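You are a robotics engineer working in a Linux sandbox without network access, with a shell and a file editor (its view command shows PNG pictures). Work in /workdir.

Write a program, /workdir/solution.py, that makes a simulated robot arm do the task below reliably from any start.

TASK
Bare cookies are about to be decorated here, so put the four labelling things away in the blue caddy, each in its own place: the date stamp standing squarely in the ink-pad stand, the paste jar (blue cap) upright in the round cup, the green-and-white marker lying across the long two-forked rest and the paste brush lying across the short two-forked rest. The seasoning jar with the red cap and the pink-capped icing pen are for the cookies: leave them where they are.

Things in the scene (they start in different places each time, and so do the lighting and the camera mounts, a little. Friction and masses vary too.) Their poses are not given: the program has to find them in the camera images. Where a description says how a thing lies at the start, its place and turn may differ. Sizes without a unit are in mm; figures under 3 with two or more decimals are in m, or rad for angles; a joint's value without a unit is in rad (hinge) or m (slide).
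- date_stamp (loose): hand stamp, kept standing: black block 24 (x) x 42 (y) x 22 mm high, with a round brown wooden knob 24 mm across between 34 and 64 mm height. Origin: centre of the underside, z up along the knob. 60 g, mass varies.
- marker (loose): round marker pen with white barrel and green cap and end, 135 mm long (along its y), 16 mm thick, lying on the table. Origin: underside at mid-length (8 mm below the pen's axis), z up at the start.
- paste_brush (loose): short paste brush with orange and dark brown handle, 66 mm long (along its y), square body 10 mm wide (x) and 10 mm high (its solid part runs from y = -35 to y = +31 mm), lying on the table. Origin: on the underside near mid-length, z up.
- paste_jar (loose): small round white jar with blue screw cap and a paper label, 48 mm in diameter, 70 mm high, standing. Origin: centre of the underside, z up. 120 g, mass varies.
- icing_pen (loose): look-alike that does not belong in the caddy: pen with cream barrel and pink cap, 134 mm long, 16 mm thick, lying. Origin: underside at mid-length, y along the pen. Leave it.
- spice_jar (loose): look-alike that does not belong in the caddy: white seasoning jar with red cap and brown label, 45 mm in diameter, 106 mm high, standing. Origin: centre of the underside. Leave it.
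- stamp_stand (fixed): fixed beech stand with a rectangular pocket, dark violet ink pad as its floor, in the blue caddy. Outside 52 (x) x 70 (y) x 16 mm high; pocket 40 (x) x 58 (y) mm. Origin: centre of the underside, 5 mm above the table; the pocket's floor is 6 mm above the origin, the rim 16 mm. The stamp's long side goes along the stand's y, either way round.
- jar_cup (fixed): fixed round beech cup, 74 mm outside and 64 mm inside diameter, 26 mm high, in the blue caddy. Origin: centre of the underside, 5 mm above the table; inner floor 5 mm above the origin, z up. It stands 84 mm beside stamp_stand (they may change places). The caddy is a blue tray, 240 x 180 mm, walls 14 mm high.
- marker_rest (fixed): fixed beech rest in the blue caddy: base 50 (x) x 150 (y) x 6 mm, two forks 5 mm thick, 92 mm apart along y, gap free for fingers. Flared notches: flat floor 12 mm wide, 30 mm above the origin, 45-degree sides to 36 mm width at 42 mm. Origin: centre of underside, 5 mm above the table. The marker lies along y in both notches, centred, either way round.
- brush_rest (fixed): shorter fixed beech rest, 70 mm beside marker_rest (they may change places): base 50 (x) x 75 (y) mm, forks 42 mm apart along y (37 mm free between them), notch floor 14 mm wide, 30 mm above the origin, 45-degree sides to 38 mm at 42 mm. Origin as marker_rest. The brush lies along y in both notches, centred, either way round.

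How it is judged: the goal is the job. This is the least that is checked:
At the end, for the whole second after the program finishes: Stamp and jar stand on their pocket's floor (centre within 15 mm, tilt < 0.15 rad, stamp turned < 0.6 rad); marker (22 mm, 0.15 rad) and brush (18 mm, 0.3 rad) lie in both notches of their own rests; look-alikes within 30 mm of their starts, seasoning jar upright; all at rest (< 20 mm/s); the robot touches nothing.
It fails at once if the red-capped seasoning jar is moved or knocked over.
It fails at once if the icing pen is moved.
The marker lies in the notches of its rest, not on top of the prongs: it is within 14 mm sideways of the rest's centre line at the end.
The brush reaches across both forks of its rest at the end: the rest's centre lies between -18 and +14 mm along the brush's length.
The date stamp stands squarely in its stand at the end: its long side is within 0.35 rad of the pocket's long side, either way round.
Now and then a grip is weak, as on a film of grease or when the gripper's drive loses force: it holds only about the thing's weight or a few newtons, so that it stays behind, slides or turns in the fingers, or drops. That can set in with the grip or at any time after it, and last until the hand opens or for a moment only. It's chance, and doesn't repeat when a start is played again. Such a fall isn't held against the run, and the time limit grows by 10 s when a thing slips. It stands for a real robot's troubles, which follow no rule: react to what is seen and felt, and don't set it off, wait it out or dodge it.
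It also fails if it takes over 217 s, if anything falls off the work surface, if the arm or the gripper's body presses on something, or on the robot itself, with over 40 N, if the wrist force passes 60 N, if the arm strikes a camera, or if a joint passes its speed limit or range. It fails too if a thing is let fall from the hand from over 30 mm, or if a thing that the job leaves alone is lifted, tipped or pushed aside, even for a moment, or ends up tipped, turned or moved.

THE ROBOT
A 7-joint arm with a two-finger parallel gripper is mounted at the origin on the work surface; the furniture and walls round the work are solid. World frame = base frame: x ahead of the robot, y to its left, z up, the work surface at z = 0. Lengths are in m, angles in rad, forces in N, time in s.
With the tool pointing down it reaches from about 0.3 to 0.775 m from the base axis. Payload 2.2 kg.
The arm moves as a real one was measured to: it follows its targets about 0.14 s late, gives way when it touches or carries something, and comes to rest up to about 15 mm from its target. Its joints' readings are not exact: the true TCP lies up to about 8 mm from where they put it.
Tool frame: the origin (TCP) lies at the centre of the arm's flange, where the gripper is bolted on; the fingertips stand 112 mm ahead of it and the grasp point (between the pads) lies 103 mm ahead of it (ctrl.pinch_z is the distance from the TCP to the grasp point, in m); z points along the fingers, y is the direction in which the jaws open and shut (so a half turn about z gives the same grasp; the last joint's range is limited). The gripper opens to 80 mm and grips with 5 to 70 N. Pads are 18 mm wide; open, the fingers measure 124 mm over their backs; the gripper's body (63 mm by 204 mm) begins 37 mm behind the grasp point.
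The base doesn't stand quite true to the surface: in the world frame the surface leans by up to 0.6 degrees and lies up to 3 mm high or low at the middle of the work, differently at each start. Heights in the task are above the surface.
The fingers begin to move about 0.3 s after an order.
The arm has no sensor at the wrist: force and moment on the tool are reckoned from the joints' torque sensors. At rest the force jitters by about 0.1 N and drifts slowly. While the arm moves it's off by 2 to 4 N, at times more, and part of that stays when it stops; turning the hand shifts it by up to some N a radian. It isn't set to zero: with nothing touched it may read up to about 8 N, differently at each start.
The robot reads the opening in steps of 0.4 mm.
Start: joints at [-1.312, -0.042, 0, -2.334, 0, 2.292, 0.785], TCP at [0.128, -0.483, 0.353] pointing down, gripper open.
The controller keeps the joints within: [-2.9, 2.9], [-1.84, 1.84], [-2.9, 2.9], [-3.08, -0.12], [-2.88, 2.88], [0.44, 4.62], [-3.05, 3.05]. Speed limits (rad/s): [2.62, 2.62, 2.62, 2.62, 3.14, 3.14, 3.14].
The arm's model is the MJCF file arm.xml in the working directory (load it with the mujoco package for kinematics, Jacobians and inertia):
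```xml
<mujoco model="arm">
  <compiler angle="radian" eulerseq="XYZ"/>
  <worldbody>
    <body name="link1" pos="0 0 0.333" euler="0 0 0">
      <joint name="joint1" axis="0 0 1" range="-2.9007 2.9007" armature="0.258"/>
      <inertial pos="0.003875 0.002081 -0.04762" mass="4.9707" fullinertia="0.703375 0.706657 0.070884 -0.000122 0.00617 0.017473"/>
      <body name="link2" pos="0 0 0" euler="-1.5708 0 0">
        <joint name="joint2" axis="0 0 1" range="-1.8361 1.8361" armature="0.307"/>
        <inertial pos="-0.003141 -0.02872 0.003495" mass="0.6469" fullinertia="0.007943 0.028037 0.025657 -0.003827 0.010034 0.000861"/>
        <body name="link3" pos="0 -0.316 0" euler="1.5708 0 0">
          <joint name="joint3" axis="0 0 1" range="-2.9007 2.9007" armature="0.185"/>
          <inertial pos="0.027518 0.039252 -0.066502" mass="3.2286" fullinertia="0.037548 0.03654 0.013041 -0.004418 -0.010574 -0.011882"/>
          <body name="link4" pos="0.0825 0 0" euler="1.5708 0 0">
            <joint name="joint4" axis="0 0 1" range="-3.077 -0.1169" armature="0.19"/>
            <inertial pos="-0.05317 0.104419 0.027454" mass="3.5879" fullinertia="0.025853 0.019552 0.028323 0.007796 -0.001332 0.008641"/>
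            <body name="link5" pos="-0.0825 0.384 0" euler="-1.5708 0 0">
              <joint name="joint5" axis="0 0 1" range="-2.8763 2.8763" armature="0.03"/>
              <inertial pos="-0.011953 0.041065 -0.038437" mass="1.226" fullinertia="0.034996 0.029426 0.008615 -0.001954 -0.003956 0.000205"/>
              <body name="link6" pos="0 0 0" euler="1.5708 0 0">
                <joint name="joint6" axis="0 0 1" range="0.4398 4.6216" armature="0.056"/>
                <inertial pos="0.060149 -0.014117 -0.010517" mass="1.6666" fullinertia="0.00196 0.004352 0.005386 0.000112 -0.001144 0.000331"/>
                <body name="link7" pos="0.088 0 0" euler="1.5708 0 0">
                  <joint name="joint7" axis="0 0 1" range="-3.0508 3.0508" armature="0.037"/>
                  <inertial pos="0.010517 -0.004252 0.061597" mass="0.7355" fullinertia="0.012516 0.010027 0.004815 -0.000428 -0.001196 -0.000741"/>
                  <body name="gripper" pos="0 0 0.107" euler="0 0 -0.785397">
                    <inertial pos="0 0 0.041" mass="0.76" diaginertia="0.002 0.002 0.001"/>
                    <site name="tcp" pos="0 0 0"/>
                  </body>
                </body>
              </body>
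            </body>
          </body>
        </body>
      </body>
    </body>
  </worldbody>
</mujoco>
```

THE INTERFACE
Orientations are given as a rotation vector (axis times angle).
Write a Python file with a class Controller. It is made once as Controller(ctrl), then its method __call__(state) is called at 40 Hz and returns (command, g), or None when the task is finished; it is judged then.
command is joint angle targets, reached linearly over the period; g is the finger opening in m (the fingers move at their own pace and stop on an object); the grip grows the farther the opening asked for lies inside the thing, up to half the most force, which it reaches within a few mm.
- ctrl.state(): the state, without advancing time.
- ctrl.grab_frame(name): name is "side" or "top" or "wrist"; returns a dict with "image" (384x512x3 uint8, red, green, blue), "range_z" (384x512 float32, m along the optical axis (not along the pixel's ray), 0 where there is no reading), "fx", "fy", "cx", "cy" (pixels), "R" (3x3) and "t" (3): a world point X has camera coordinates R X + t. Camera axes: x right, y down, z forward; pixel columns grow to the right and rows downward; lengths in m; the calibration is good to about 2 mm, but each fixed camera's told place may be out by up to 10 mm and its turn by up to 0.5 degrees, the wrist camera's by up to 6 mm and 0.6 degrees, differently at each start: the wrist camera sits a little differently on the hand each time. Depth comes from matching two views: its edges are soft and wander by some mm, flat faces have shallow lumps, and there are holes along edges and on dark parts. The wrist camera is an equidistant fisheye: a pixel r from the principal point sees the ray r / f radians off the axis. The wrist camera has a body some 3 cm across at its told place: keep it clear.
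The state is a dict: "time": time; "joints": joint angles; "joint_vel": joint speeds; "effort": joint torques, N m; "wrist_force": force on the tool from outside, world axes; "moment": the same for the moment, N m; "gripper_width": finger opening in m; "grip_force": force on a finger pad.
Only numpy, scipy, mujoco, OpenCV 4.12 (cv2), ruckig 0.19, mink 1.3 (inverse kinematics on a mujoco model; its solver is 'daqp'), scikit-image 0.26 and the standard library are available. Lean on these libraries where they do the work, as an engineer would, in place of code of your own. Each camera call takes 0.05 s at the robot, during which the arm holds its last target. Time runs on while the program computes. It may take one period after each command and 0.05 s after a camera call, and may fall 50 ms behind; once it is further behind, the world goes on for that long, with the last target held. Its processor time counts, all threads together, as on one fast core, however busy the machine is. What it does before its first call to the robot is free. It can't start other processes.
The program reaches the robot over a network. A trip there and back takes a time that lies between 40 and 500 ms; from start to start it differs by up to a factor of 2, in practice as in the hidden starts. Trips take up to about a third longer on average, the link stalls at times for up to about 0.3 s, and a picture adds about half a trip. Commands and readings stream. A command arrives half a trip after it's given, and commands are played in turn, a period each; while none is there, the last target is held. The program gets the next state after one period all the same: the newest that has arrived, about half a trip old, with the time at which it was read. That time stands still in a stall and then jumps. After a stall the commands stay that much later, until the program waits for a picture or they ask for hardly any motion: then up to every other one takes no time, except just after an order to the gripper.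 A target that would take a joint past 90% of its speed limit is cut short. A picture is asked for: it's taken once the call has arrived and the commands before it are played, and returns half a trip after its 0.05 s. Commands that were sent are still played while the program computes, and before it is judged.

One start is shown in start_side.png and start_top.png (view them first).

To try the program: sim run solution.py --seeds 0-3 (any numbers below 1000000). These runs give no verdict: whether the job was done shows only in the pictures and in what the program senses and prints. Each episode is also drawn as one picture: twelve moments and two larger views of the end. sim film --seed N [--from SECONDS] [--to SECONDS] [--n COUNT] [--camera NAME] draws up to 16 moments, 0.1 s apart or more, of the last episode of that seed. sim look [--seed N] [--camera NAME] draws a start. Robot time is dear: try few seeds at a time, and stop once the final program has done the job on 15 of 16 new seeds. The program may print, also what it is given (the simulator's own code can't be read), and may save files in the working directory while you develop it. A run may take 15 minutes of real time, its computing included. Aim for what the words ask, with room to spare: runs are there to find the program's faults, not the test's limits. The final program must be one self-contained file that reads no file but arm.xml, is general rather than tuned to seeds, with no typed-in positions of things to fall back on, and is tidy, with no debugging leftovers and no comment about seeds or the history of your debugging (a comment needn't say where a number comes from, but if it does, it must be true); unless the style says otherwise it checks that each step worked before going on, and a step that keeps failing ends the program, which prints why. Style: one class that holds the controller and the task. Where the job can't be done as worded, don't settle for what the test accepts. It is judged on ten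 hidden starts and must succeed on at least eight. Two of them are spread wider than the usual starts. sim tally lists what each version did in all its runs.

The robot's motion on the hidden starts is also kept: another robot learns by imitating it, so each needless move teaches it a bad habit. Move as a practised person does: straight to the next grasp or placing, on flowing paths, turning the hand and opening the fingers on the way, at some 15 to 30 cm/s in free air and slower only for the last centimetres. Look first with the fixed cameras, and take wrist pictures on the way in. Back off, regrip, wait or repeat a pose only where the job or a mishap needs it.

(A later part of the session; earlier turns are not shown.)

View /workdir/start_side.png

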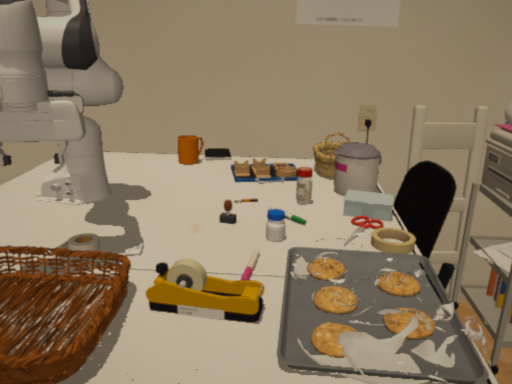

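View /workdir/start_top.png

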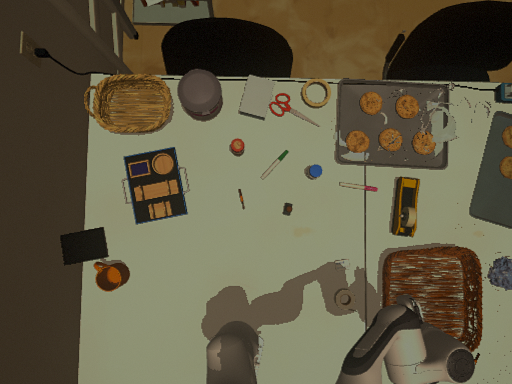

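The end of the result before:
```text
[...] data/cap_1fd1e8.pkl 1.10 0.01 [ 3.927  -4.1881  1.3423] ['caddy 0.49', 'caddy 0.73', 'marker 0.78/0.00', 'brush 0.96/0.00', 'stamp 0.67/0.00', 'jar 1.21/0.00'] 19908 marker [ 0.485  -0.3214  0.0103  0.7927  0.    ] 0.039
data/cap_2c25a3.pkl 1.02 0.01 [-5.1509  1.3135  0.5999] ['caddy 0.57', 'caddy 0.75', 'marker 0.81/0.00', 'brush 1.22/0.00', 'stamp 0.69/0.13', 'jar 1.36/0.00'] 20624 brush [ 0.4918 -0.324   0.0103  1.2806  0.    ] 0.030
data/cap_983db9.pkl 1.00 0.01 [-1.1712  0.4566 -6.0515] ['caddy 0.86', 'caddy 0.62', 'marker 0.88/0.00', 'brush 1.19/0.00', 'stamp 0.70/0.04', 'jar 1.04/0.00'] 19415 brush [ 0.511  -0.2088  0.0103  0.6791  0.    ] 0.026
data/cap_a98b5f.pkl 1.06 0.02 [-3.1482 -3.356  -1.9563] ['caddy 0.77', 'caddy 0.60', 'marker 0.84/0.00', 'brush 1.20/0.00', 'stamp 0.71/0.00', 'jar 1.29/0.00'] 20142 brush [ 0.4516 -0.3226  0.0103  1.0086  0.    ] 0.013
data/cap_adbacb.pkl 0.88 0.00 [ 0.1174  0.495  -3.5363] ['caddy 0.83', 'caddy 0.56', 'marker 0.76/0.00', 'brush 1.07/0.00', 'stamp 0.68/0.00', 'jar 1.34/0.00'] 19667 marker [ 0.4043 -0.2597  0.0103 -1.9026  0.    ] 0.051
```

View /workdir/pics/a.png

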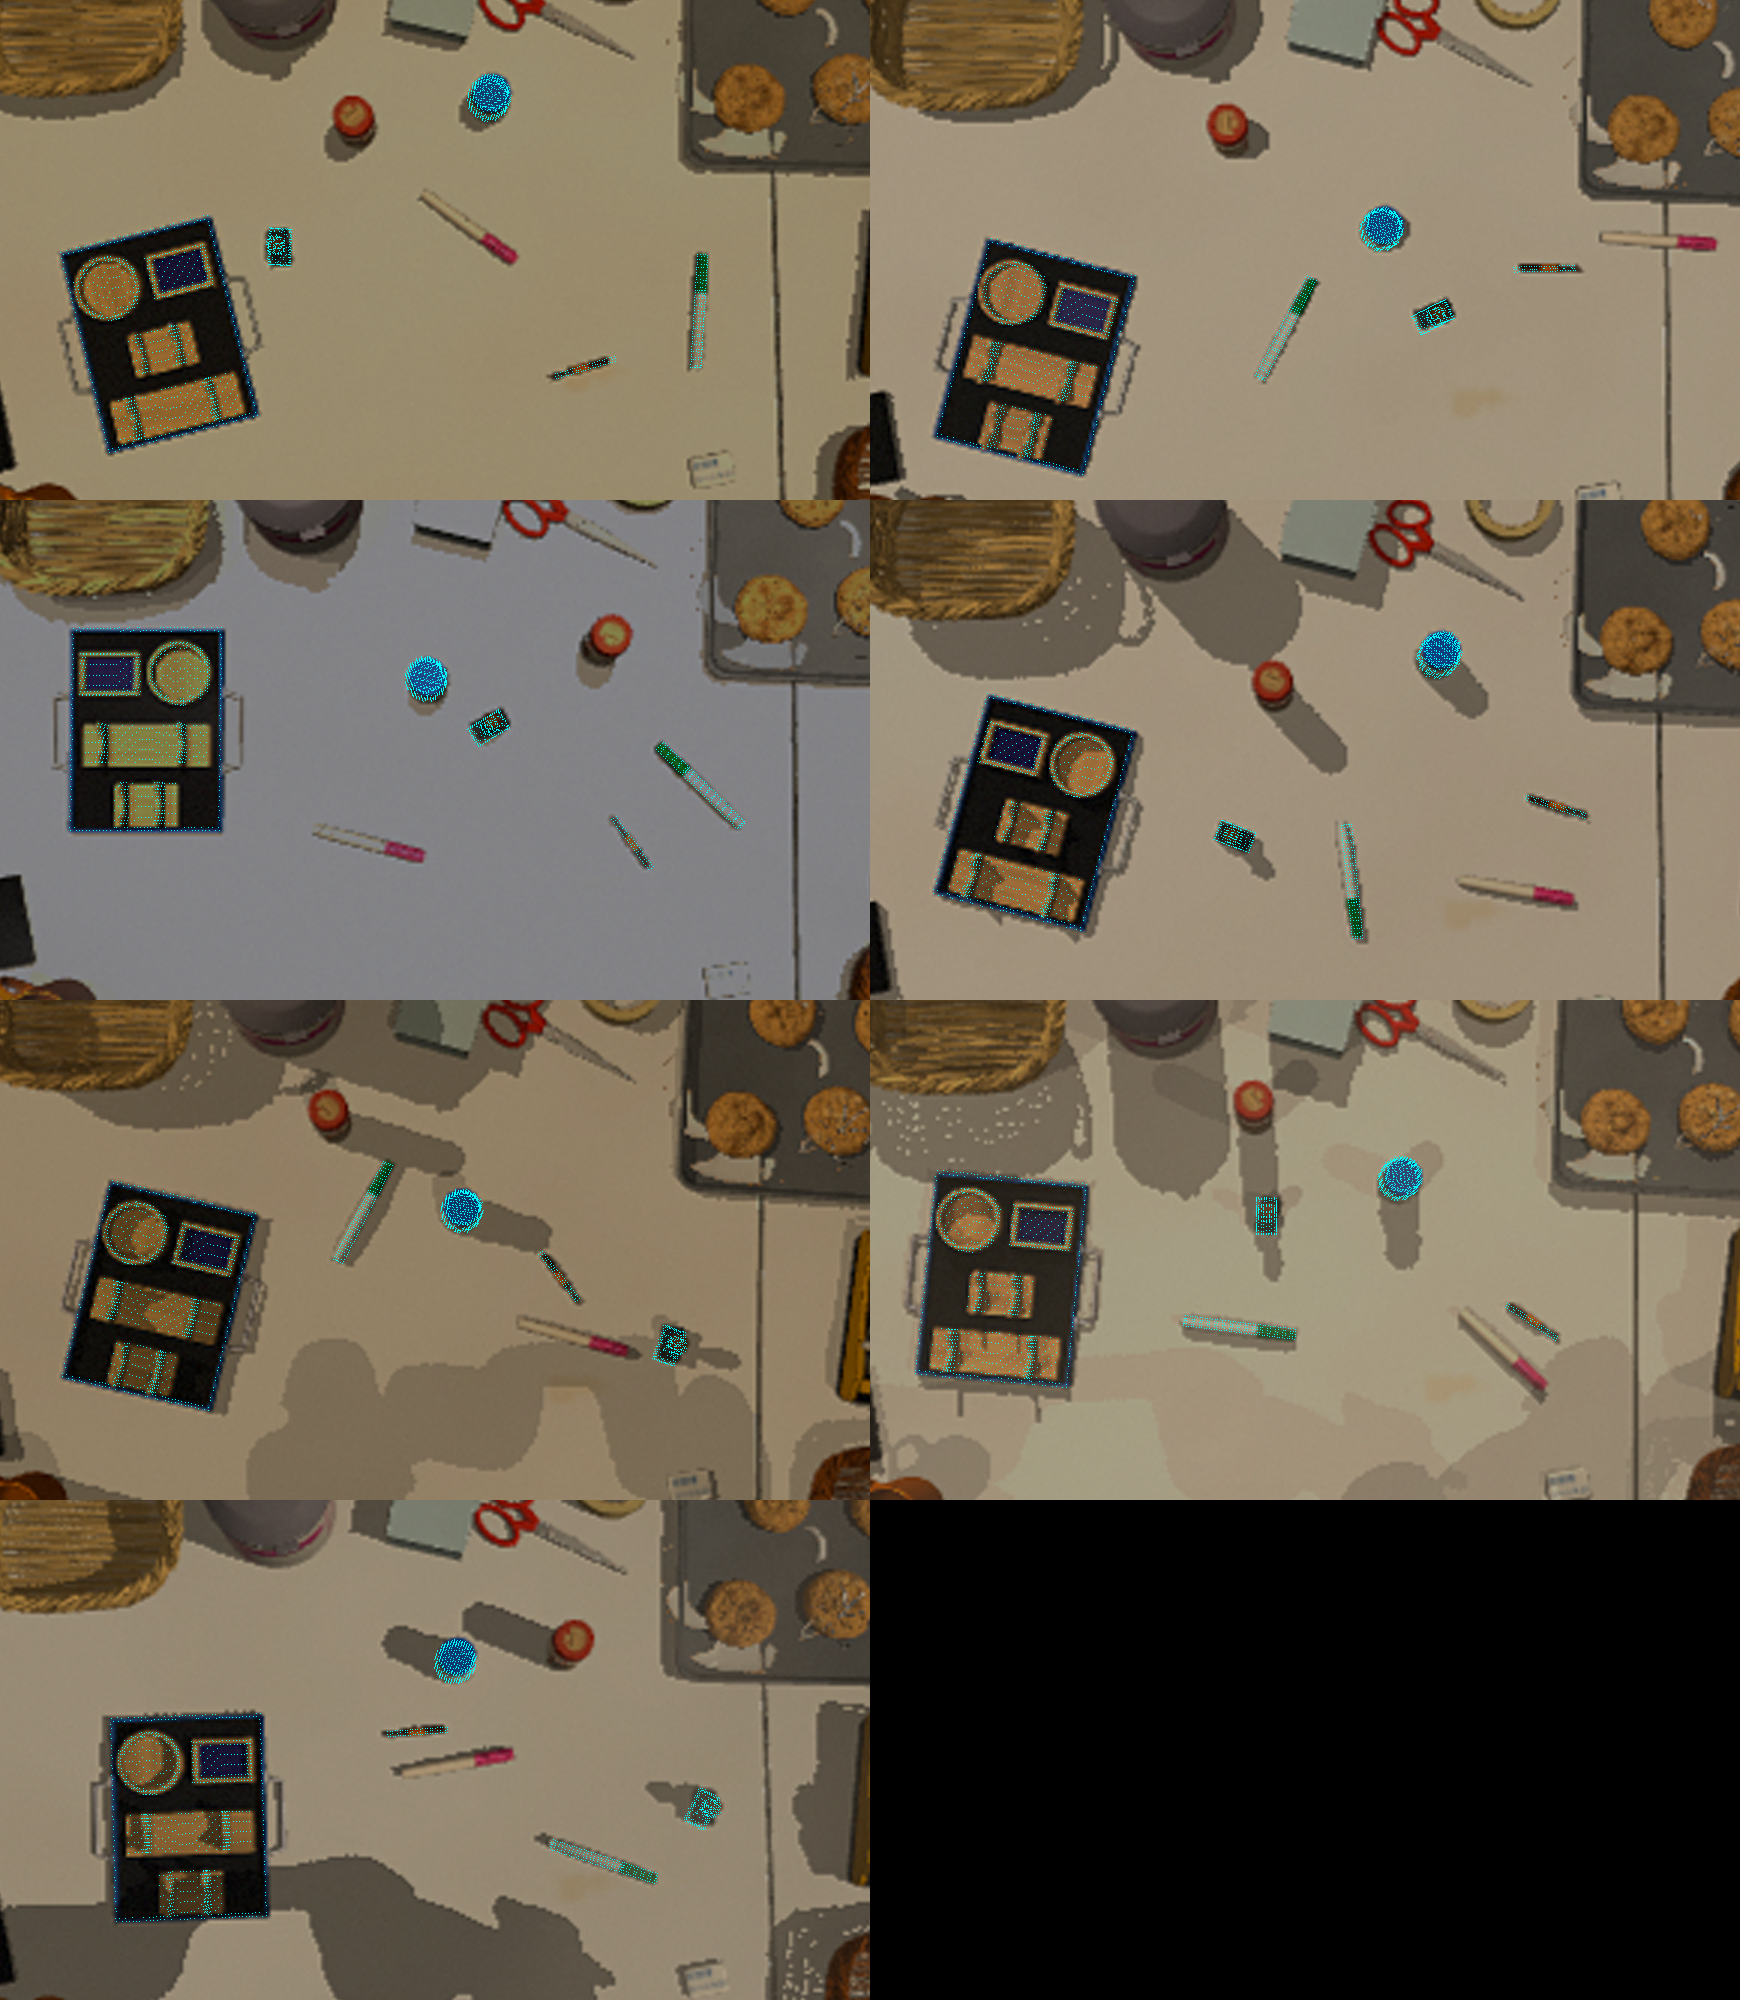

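```bash
cd /workdir; mkdir -p logs; cat > dev/tail.py <<'E'

import pickle as _pk, hashlib as _h, time as _t, traceback as _tb
np.set_printoptions(precision=1,suppress=True,linewidth=200)
_Base=Controller
class _Spy:
    def __init__(s,c,o): s.c=c; s.o=o; s.pinch_z=c.pinch_z
    def state(s): return s.c.state()
    def grab_frame(s,n):
        f=s.c.grab_frame(n); o=s.o; st=s.c.state()
        o._fr.append(dict(name=n,frame=f,state=st,k=len(o._log),floor=o.floor,pose=o.pose,held=o.held and o.held.name,opening=o.opening,
            poses={t.name:(t.pose,getattr(t,'in_hand',None),t.disturbed) for t in o.things},caddy=o.caddy and (o.layouts.index(o.caddy),o.caddy.pose),away=[t.name for t in o.put_away]))
        return f
class Controller(_Base):
    def __init__(s,ctrl):
        s._log=[];s._fr=[];s._ev=[]
        super().__init__(_Spy(ctrl,s))
    def _dump(s):
        k=_h.md5(s._fr[1]['frame']['t'].tobytes()).hexdigest()[:6]; print('log',k,'mount',s.mount_error*1000)
        _pk.dump((s._log,s._fr,s._ev),open(f'/workdir/logs/{k}.pkl','wb'))
    def __call__(s,st):
        try: r=super().__call__(st)
        except Exception: print(_tb.format_exc()); r=None
        if r is None: s._dump()
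        else: s._log.append((st,r[0],r[1],s.pose,s.recent[0],s.drag,s.floor,s.held.mass if s.held else 0))
        return r
    def _err(s): return (s.measured_pose()-s.pose)[:3]*1000
    def shift_map(s,o): s.say(f'   shift {o*1000} track {s._err()} floor {s.floor*1000:.1f}'); super().shift_map(o)
    def plan_grasp(s,t,p,aimed=False):
        r=super().plan_grasp(t,p,aimed)
        if aimed: s.say(f'   grasp {t.name} {r.pose[:3]*1000} yaw/pitch {np.degrees(r.pose[3:])} dyaw {np.degrees(r.pose[3]-s.pose[3]):.0f} room {r.clearance*1000:.0f} open {r.opening*1000:.0f}')
        return r
    def plan_placing(s,t,h,p,y,aimed=False):
        r=super().plan_placing(t,h,p,y,aimed)
        if aimed: s.say(f'   place {t.name} yaw/pitch {np.degrees(r.pose[3:])} dyaw {np.degrees(r.pose[3]-s.pose[3]):.0f} room {r.clearance*1000:.0f}')
        return r
    def grip(s,t):
        r=yield from super().grip(t); s.say(f'   grip w {s.state["gripper_width"]*1000:.1f} F {s.state["grip_force"]:.0f} track {s._err()} dF {s.state["wrist_force"][2]-s.free_force:.1f}'); return r
    def see_in_hand(s,t,v):
        a=t.in_hand; r=super().see_in_hand(t,v); b=t.in_hand
        s.say(f'   in hand {b[0]*1000} change {(b[0]-a[0])*1000} rot {np.degrees(Rotation.from_matrix(b[1]@a[1].T).as_rotvec())}'); return r
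    def is_seated(s,t):
        f=s.caddy.pose[1].T@t.pose[1]
        s.say(f'   seat {t.name} {(to_local(t.pose[0],s.caddy.pose)-s.caddy.seats[t.name])*1000} ypr {Rotation.from_matrix(f).as_euler("ZYX",degrees=True)} track {s._err()} dF {s.state["wrist_force"][2]-s.free_force:.1f}')
        return super().is_seated(t)
E
cat > dev/go.sh <<'E'
#!/bin/bash
cd /workdir; cat solution.py dev/tail.py $2 > dev/logged.py; sim run dev/logged.py --seeds $1
E
chmod +x dev/go.sh; dev/go.sh 1
```

```text
seed 1: ran (52.07 s, 2.07 s of it while the program computed)
  peaks (forces smoothed over 0.04 s; joint_speed as a share of its limit): {'wrist_N': 3.77, 'joint_speed': 0.49}
  printed:
      3.6 s     shift [ 14.7 -12.3   0. ] track [ 0.6  0.5 -0.2] floor 4.5
      3.6 s     grasp marker [ 481.9 -355.4   12.3] yaw/pitch [-4.1 15. ] dyaw 0 room 13 open 40
      5.8 s     grip w 15.0 F 35 track [ 1.6  2.  -0.7] dF -0.1
      9.3 s     shift [-5.4  1.   0.2] track [ 0.5 -1.6  0.8] floor 4.0
      9.3 s     in hand [-24.1   0.4   9.8] change [-0.4  0.4 -0.1] rot [-0.2 -1.  -0.9]
      9.3 s     place marker yaw/pitch [-77.2  13.8] dyaw 0 room 9
     11.1 s     seat marker [-0.3 -1.3 -0.5] ypr [-89.4   1.1   0. ] track [ 0.9 -1.3  1.2] dF 0.8
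     11.1 s  the marker is in its place
     14.0 s     shift [ 2.8  6.1 -0.5] track [1.4 2.1 0.4] floor 4.1
     14.0 s     grasp brush [ 392.3 -211.6   13.5] yaw/pitch [-75.8  30. ] dyaw -2 room -6 open 34
     14.0 s  no room for the hand at the brush
     15.2 s     seat brush [-150.4 -471.6  -34.5] ypr [-85.3   3.8   0. ] track [2.3 2.1 0.7] dF 0.5
     16.4 s     grasp brush [ 392.3 -212.3   13.7] yaw/pitch [-75.5  30. ] dyaw -4 room -7 open 34
     16.4 s  no room for the hand at the brush
     17.6 s     seat brush [-150.6 -470.5  -34.5] ypr [-85.3   3.5   0. ] track [1.3 0.7 0.5] dF -0.3
     18.7 s     grasp brush [ 391.3 -212.1   14.3] yaw/pitch [-73.1  30. ] dyaw -2 room -6 open 34
     18.7 s  no room for the hand at the brush
     19.9 s     seat brush [-150.4 -471.   -34.5] ypr [-85.8   3.5   0. ] track [1.2 0.7 0.5] dF 0.3
     21.0 s     grasp brush [ 390.9 -212.6   14.2] yaw/pitch [108.4  30. ] dyaw 180 room 11 open 34
     25.3 s     grip w 8.4 F 35 track [ 1.7 -0.1  0.8] dF -2.7
     28.5 s     shift [-4.2 -2.2  0. ] track [ 1.8 -2.1  0.3] floor 3.7
     28.5 s     in hand [3.8 1.5 9.7] change [-1.4  1.5  1.9] rot [ -3.5 -10.1  -4.8]
     28.5 s     place brush yaw/pitch [97.4 23.1] dyaw -6 room 8
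     30.6 s     seat brush [-1.3  2.3 -0.7] ypr [-98.2  -4.2   0. ] track [0.1 0.1 0.1] dF 0.7
     30.6 s  the brush is in its place
     33.6 s     shift [ 2.5 -2.3 -0. ] track [-0.3 -0.5 -1. ] floor 3.7
     33.6 s     grasp jar [ 706.  -108.8   43. ] yaw/pitch [97.4  0. ] dyaw 0 room 15 open 80
     35.4 s     grip w 46.5 F 35 track [-0.1 -0.2 -0.6] dF 1.2
     38.6 s     shift [-1.5  1.  -0. ] track [ 1.4 -2.4  0.1] floor 4.1
     38.6 s     in hand [-0.2 -0.3 42.3] change [-0.7 -0.3 -0. ] rot [ 0.3 -1.6 -0. ]
     38.6 s     place jar yaw/pitch [97.4  0. ] dyaw 0 room 51
     40.5 s     seat jar [ 1.3 -2.3 -0.2] ypr [-14.    0.2  -1.1] track [ 1.2 -2.2 -0.1] dF 1.1
     40.5 s  the jar is in its place
     42.6 s     shift [ 0.2  0.3 -0. ] track [ 0.3 -0.3 -0.3] floor 3.6
     42.6 s     grasp stamp [538.2 139.2  49. ] yaw/pitch [ 97.4 -30. ] dyaw -0 room 12 open 56
     45.4 s     grip w 21.6 F 35 track [ 0.3 -2.1 -0. ] dF 0.5
     47.5 s     shift [-0.5 -1.1 -0.1] track [ 0.3  0.3 -0.9] floor 3.6
     47.5 s     in hand [-22.8  -0.3  44.1] change [-0.5 -0.3  0.5] rot [-0.4  0.   1. ]
     47.5 s     place stamp yaw/pitch [194.6 -29.6] dyaw 1 room 12
     49.3 s     seat stamp [ 1.2  0.6 -0.4] ypr [90.9 -0.1 -0.4] track [ 0.3  0.2 -0.7] dF 1.1
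     49.3 s  the stamp is in its place
    Done: all four things are in their places.
    log 4b4ff6 mount [-2.7 -4.  -2.2]
seed 1 drawn, picture: /workdir/pics/film_9_1.png
1 run
```

View /workdir/pics/film_9_1.png

```bash
cd /workdir; cat > dev/show.py <<'E'
import sys; sys.path[:0]=['/workdir','/workdir/dev']
from util import *; from plot import plot
log,fr,ev=pickle.load(open(f'logs/{sys.argv[1]}.pkl','rb'))
ims=[]
for f in fr[2:]:
    im=f['frame']['image'][...,::-1].copy(); cv2.putText(im,'%.1f'%f['state']['time'],(5,20),0,.7,(0,0,255),2); ims.append(im)
ims+=[ims[0]*0]*(-len(ims)%4)
cv2.imwrite('pics/a.png',np.vstack([np.hstack(ims[i:i+4]) for i in range(0,len(ims),4)]))
t=np.array([l[0]['time'] for l in log]); n=np.arange(len(t))/40
P=np.array([fk(l[0]['joints'])[0] for l in log]); R=np.array([fk(l[4])[0] for l in log])
_,u=np.unique(t,return_index=True); v=np.interp(t,t[u],np.linalg.norm(np.gradient(P[u],t[u],axis=0),axis=1))
E=np.array([ (lambda d:d[np.linalg.norm(d,axis=1).argmin()])(P[i]-np.vstack([np.linspace(R[max(j-1,0)],R[j],5) for j in range(max(0,i-24),i+1)])) for i in range(len(P))])
plot([('xyz',t,P),('z',t,P[:,2]),('speed',t,v),('cross-track mm',t,E*1000),('F',t,[l[0]['wrist_force'] for l in log]),('qd',t,[l[0]['joint_vel'] for l in log]),('grip',t,[[l[0]['gripper_width']*1000,l[0]['grip_force'],l[2]*1000] for l in log])],'pics/b.png',H=200)
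E
python dev/show.py 4b4ff6
```

View /workdir/pics/a.png

View /workdir/pics/b.png

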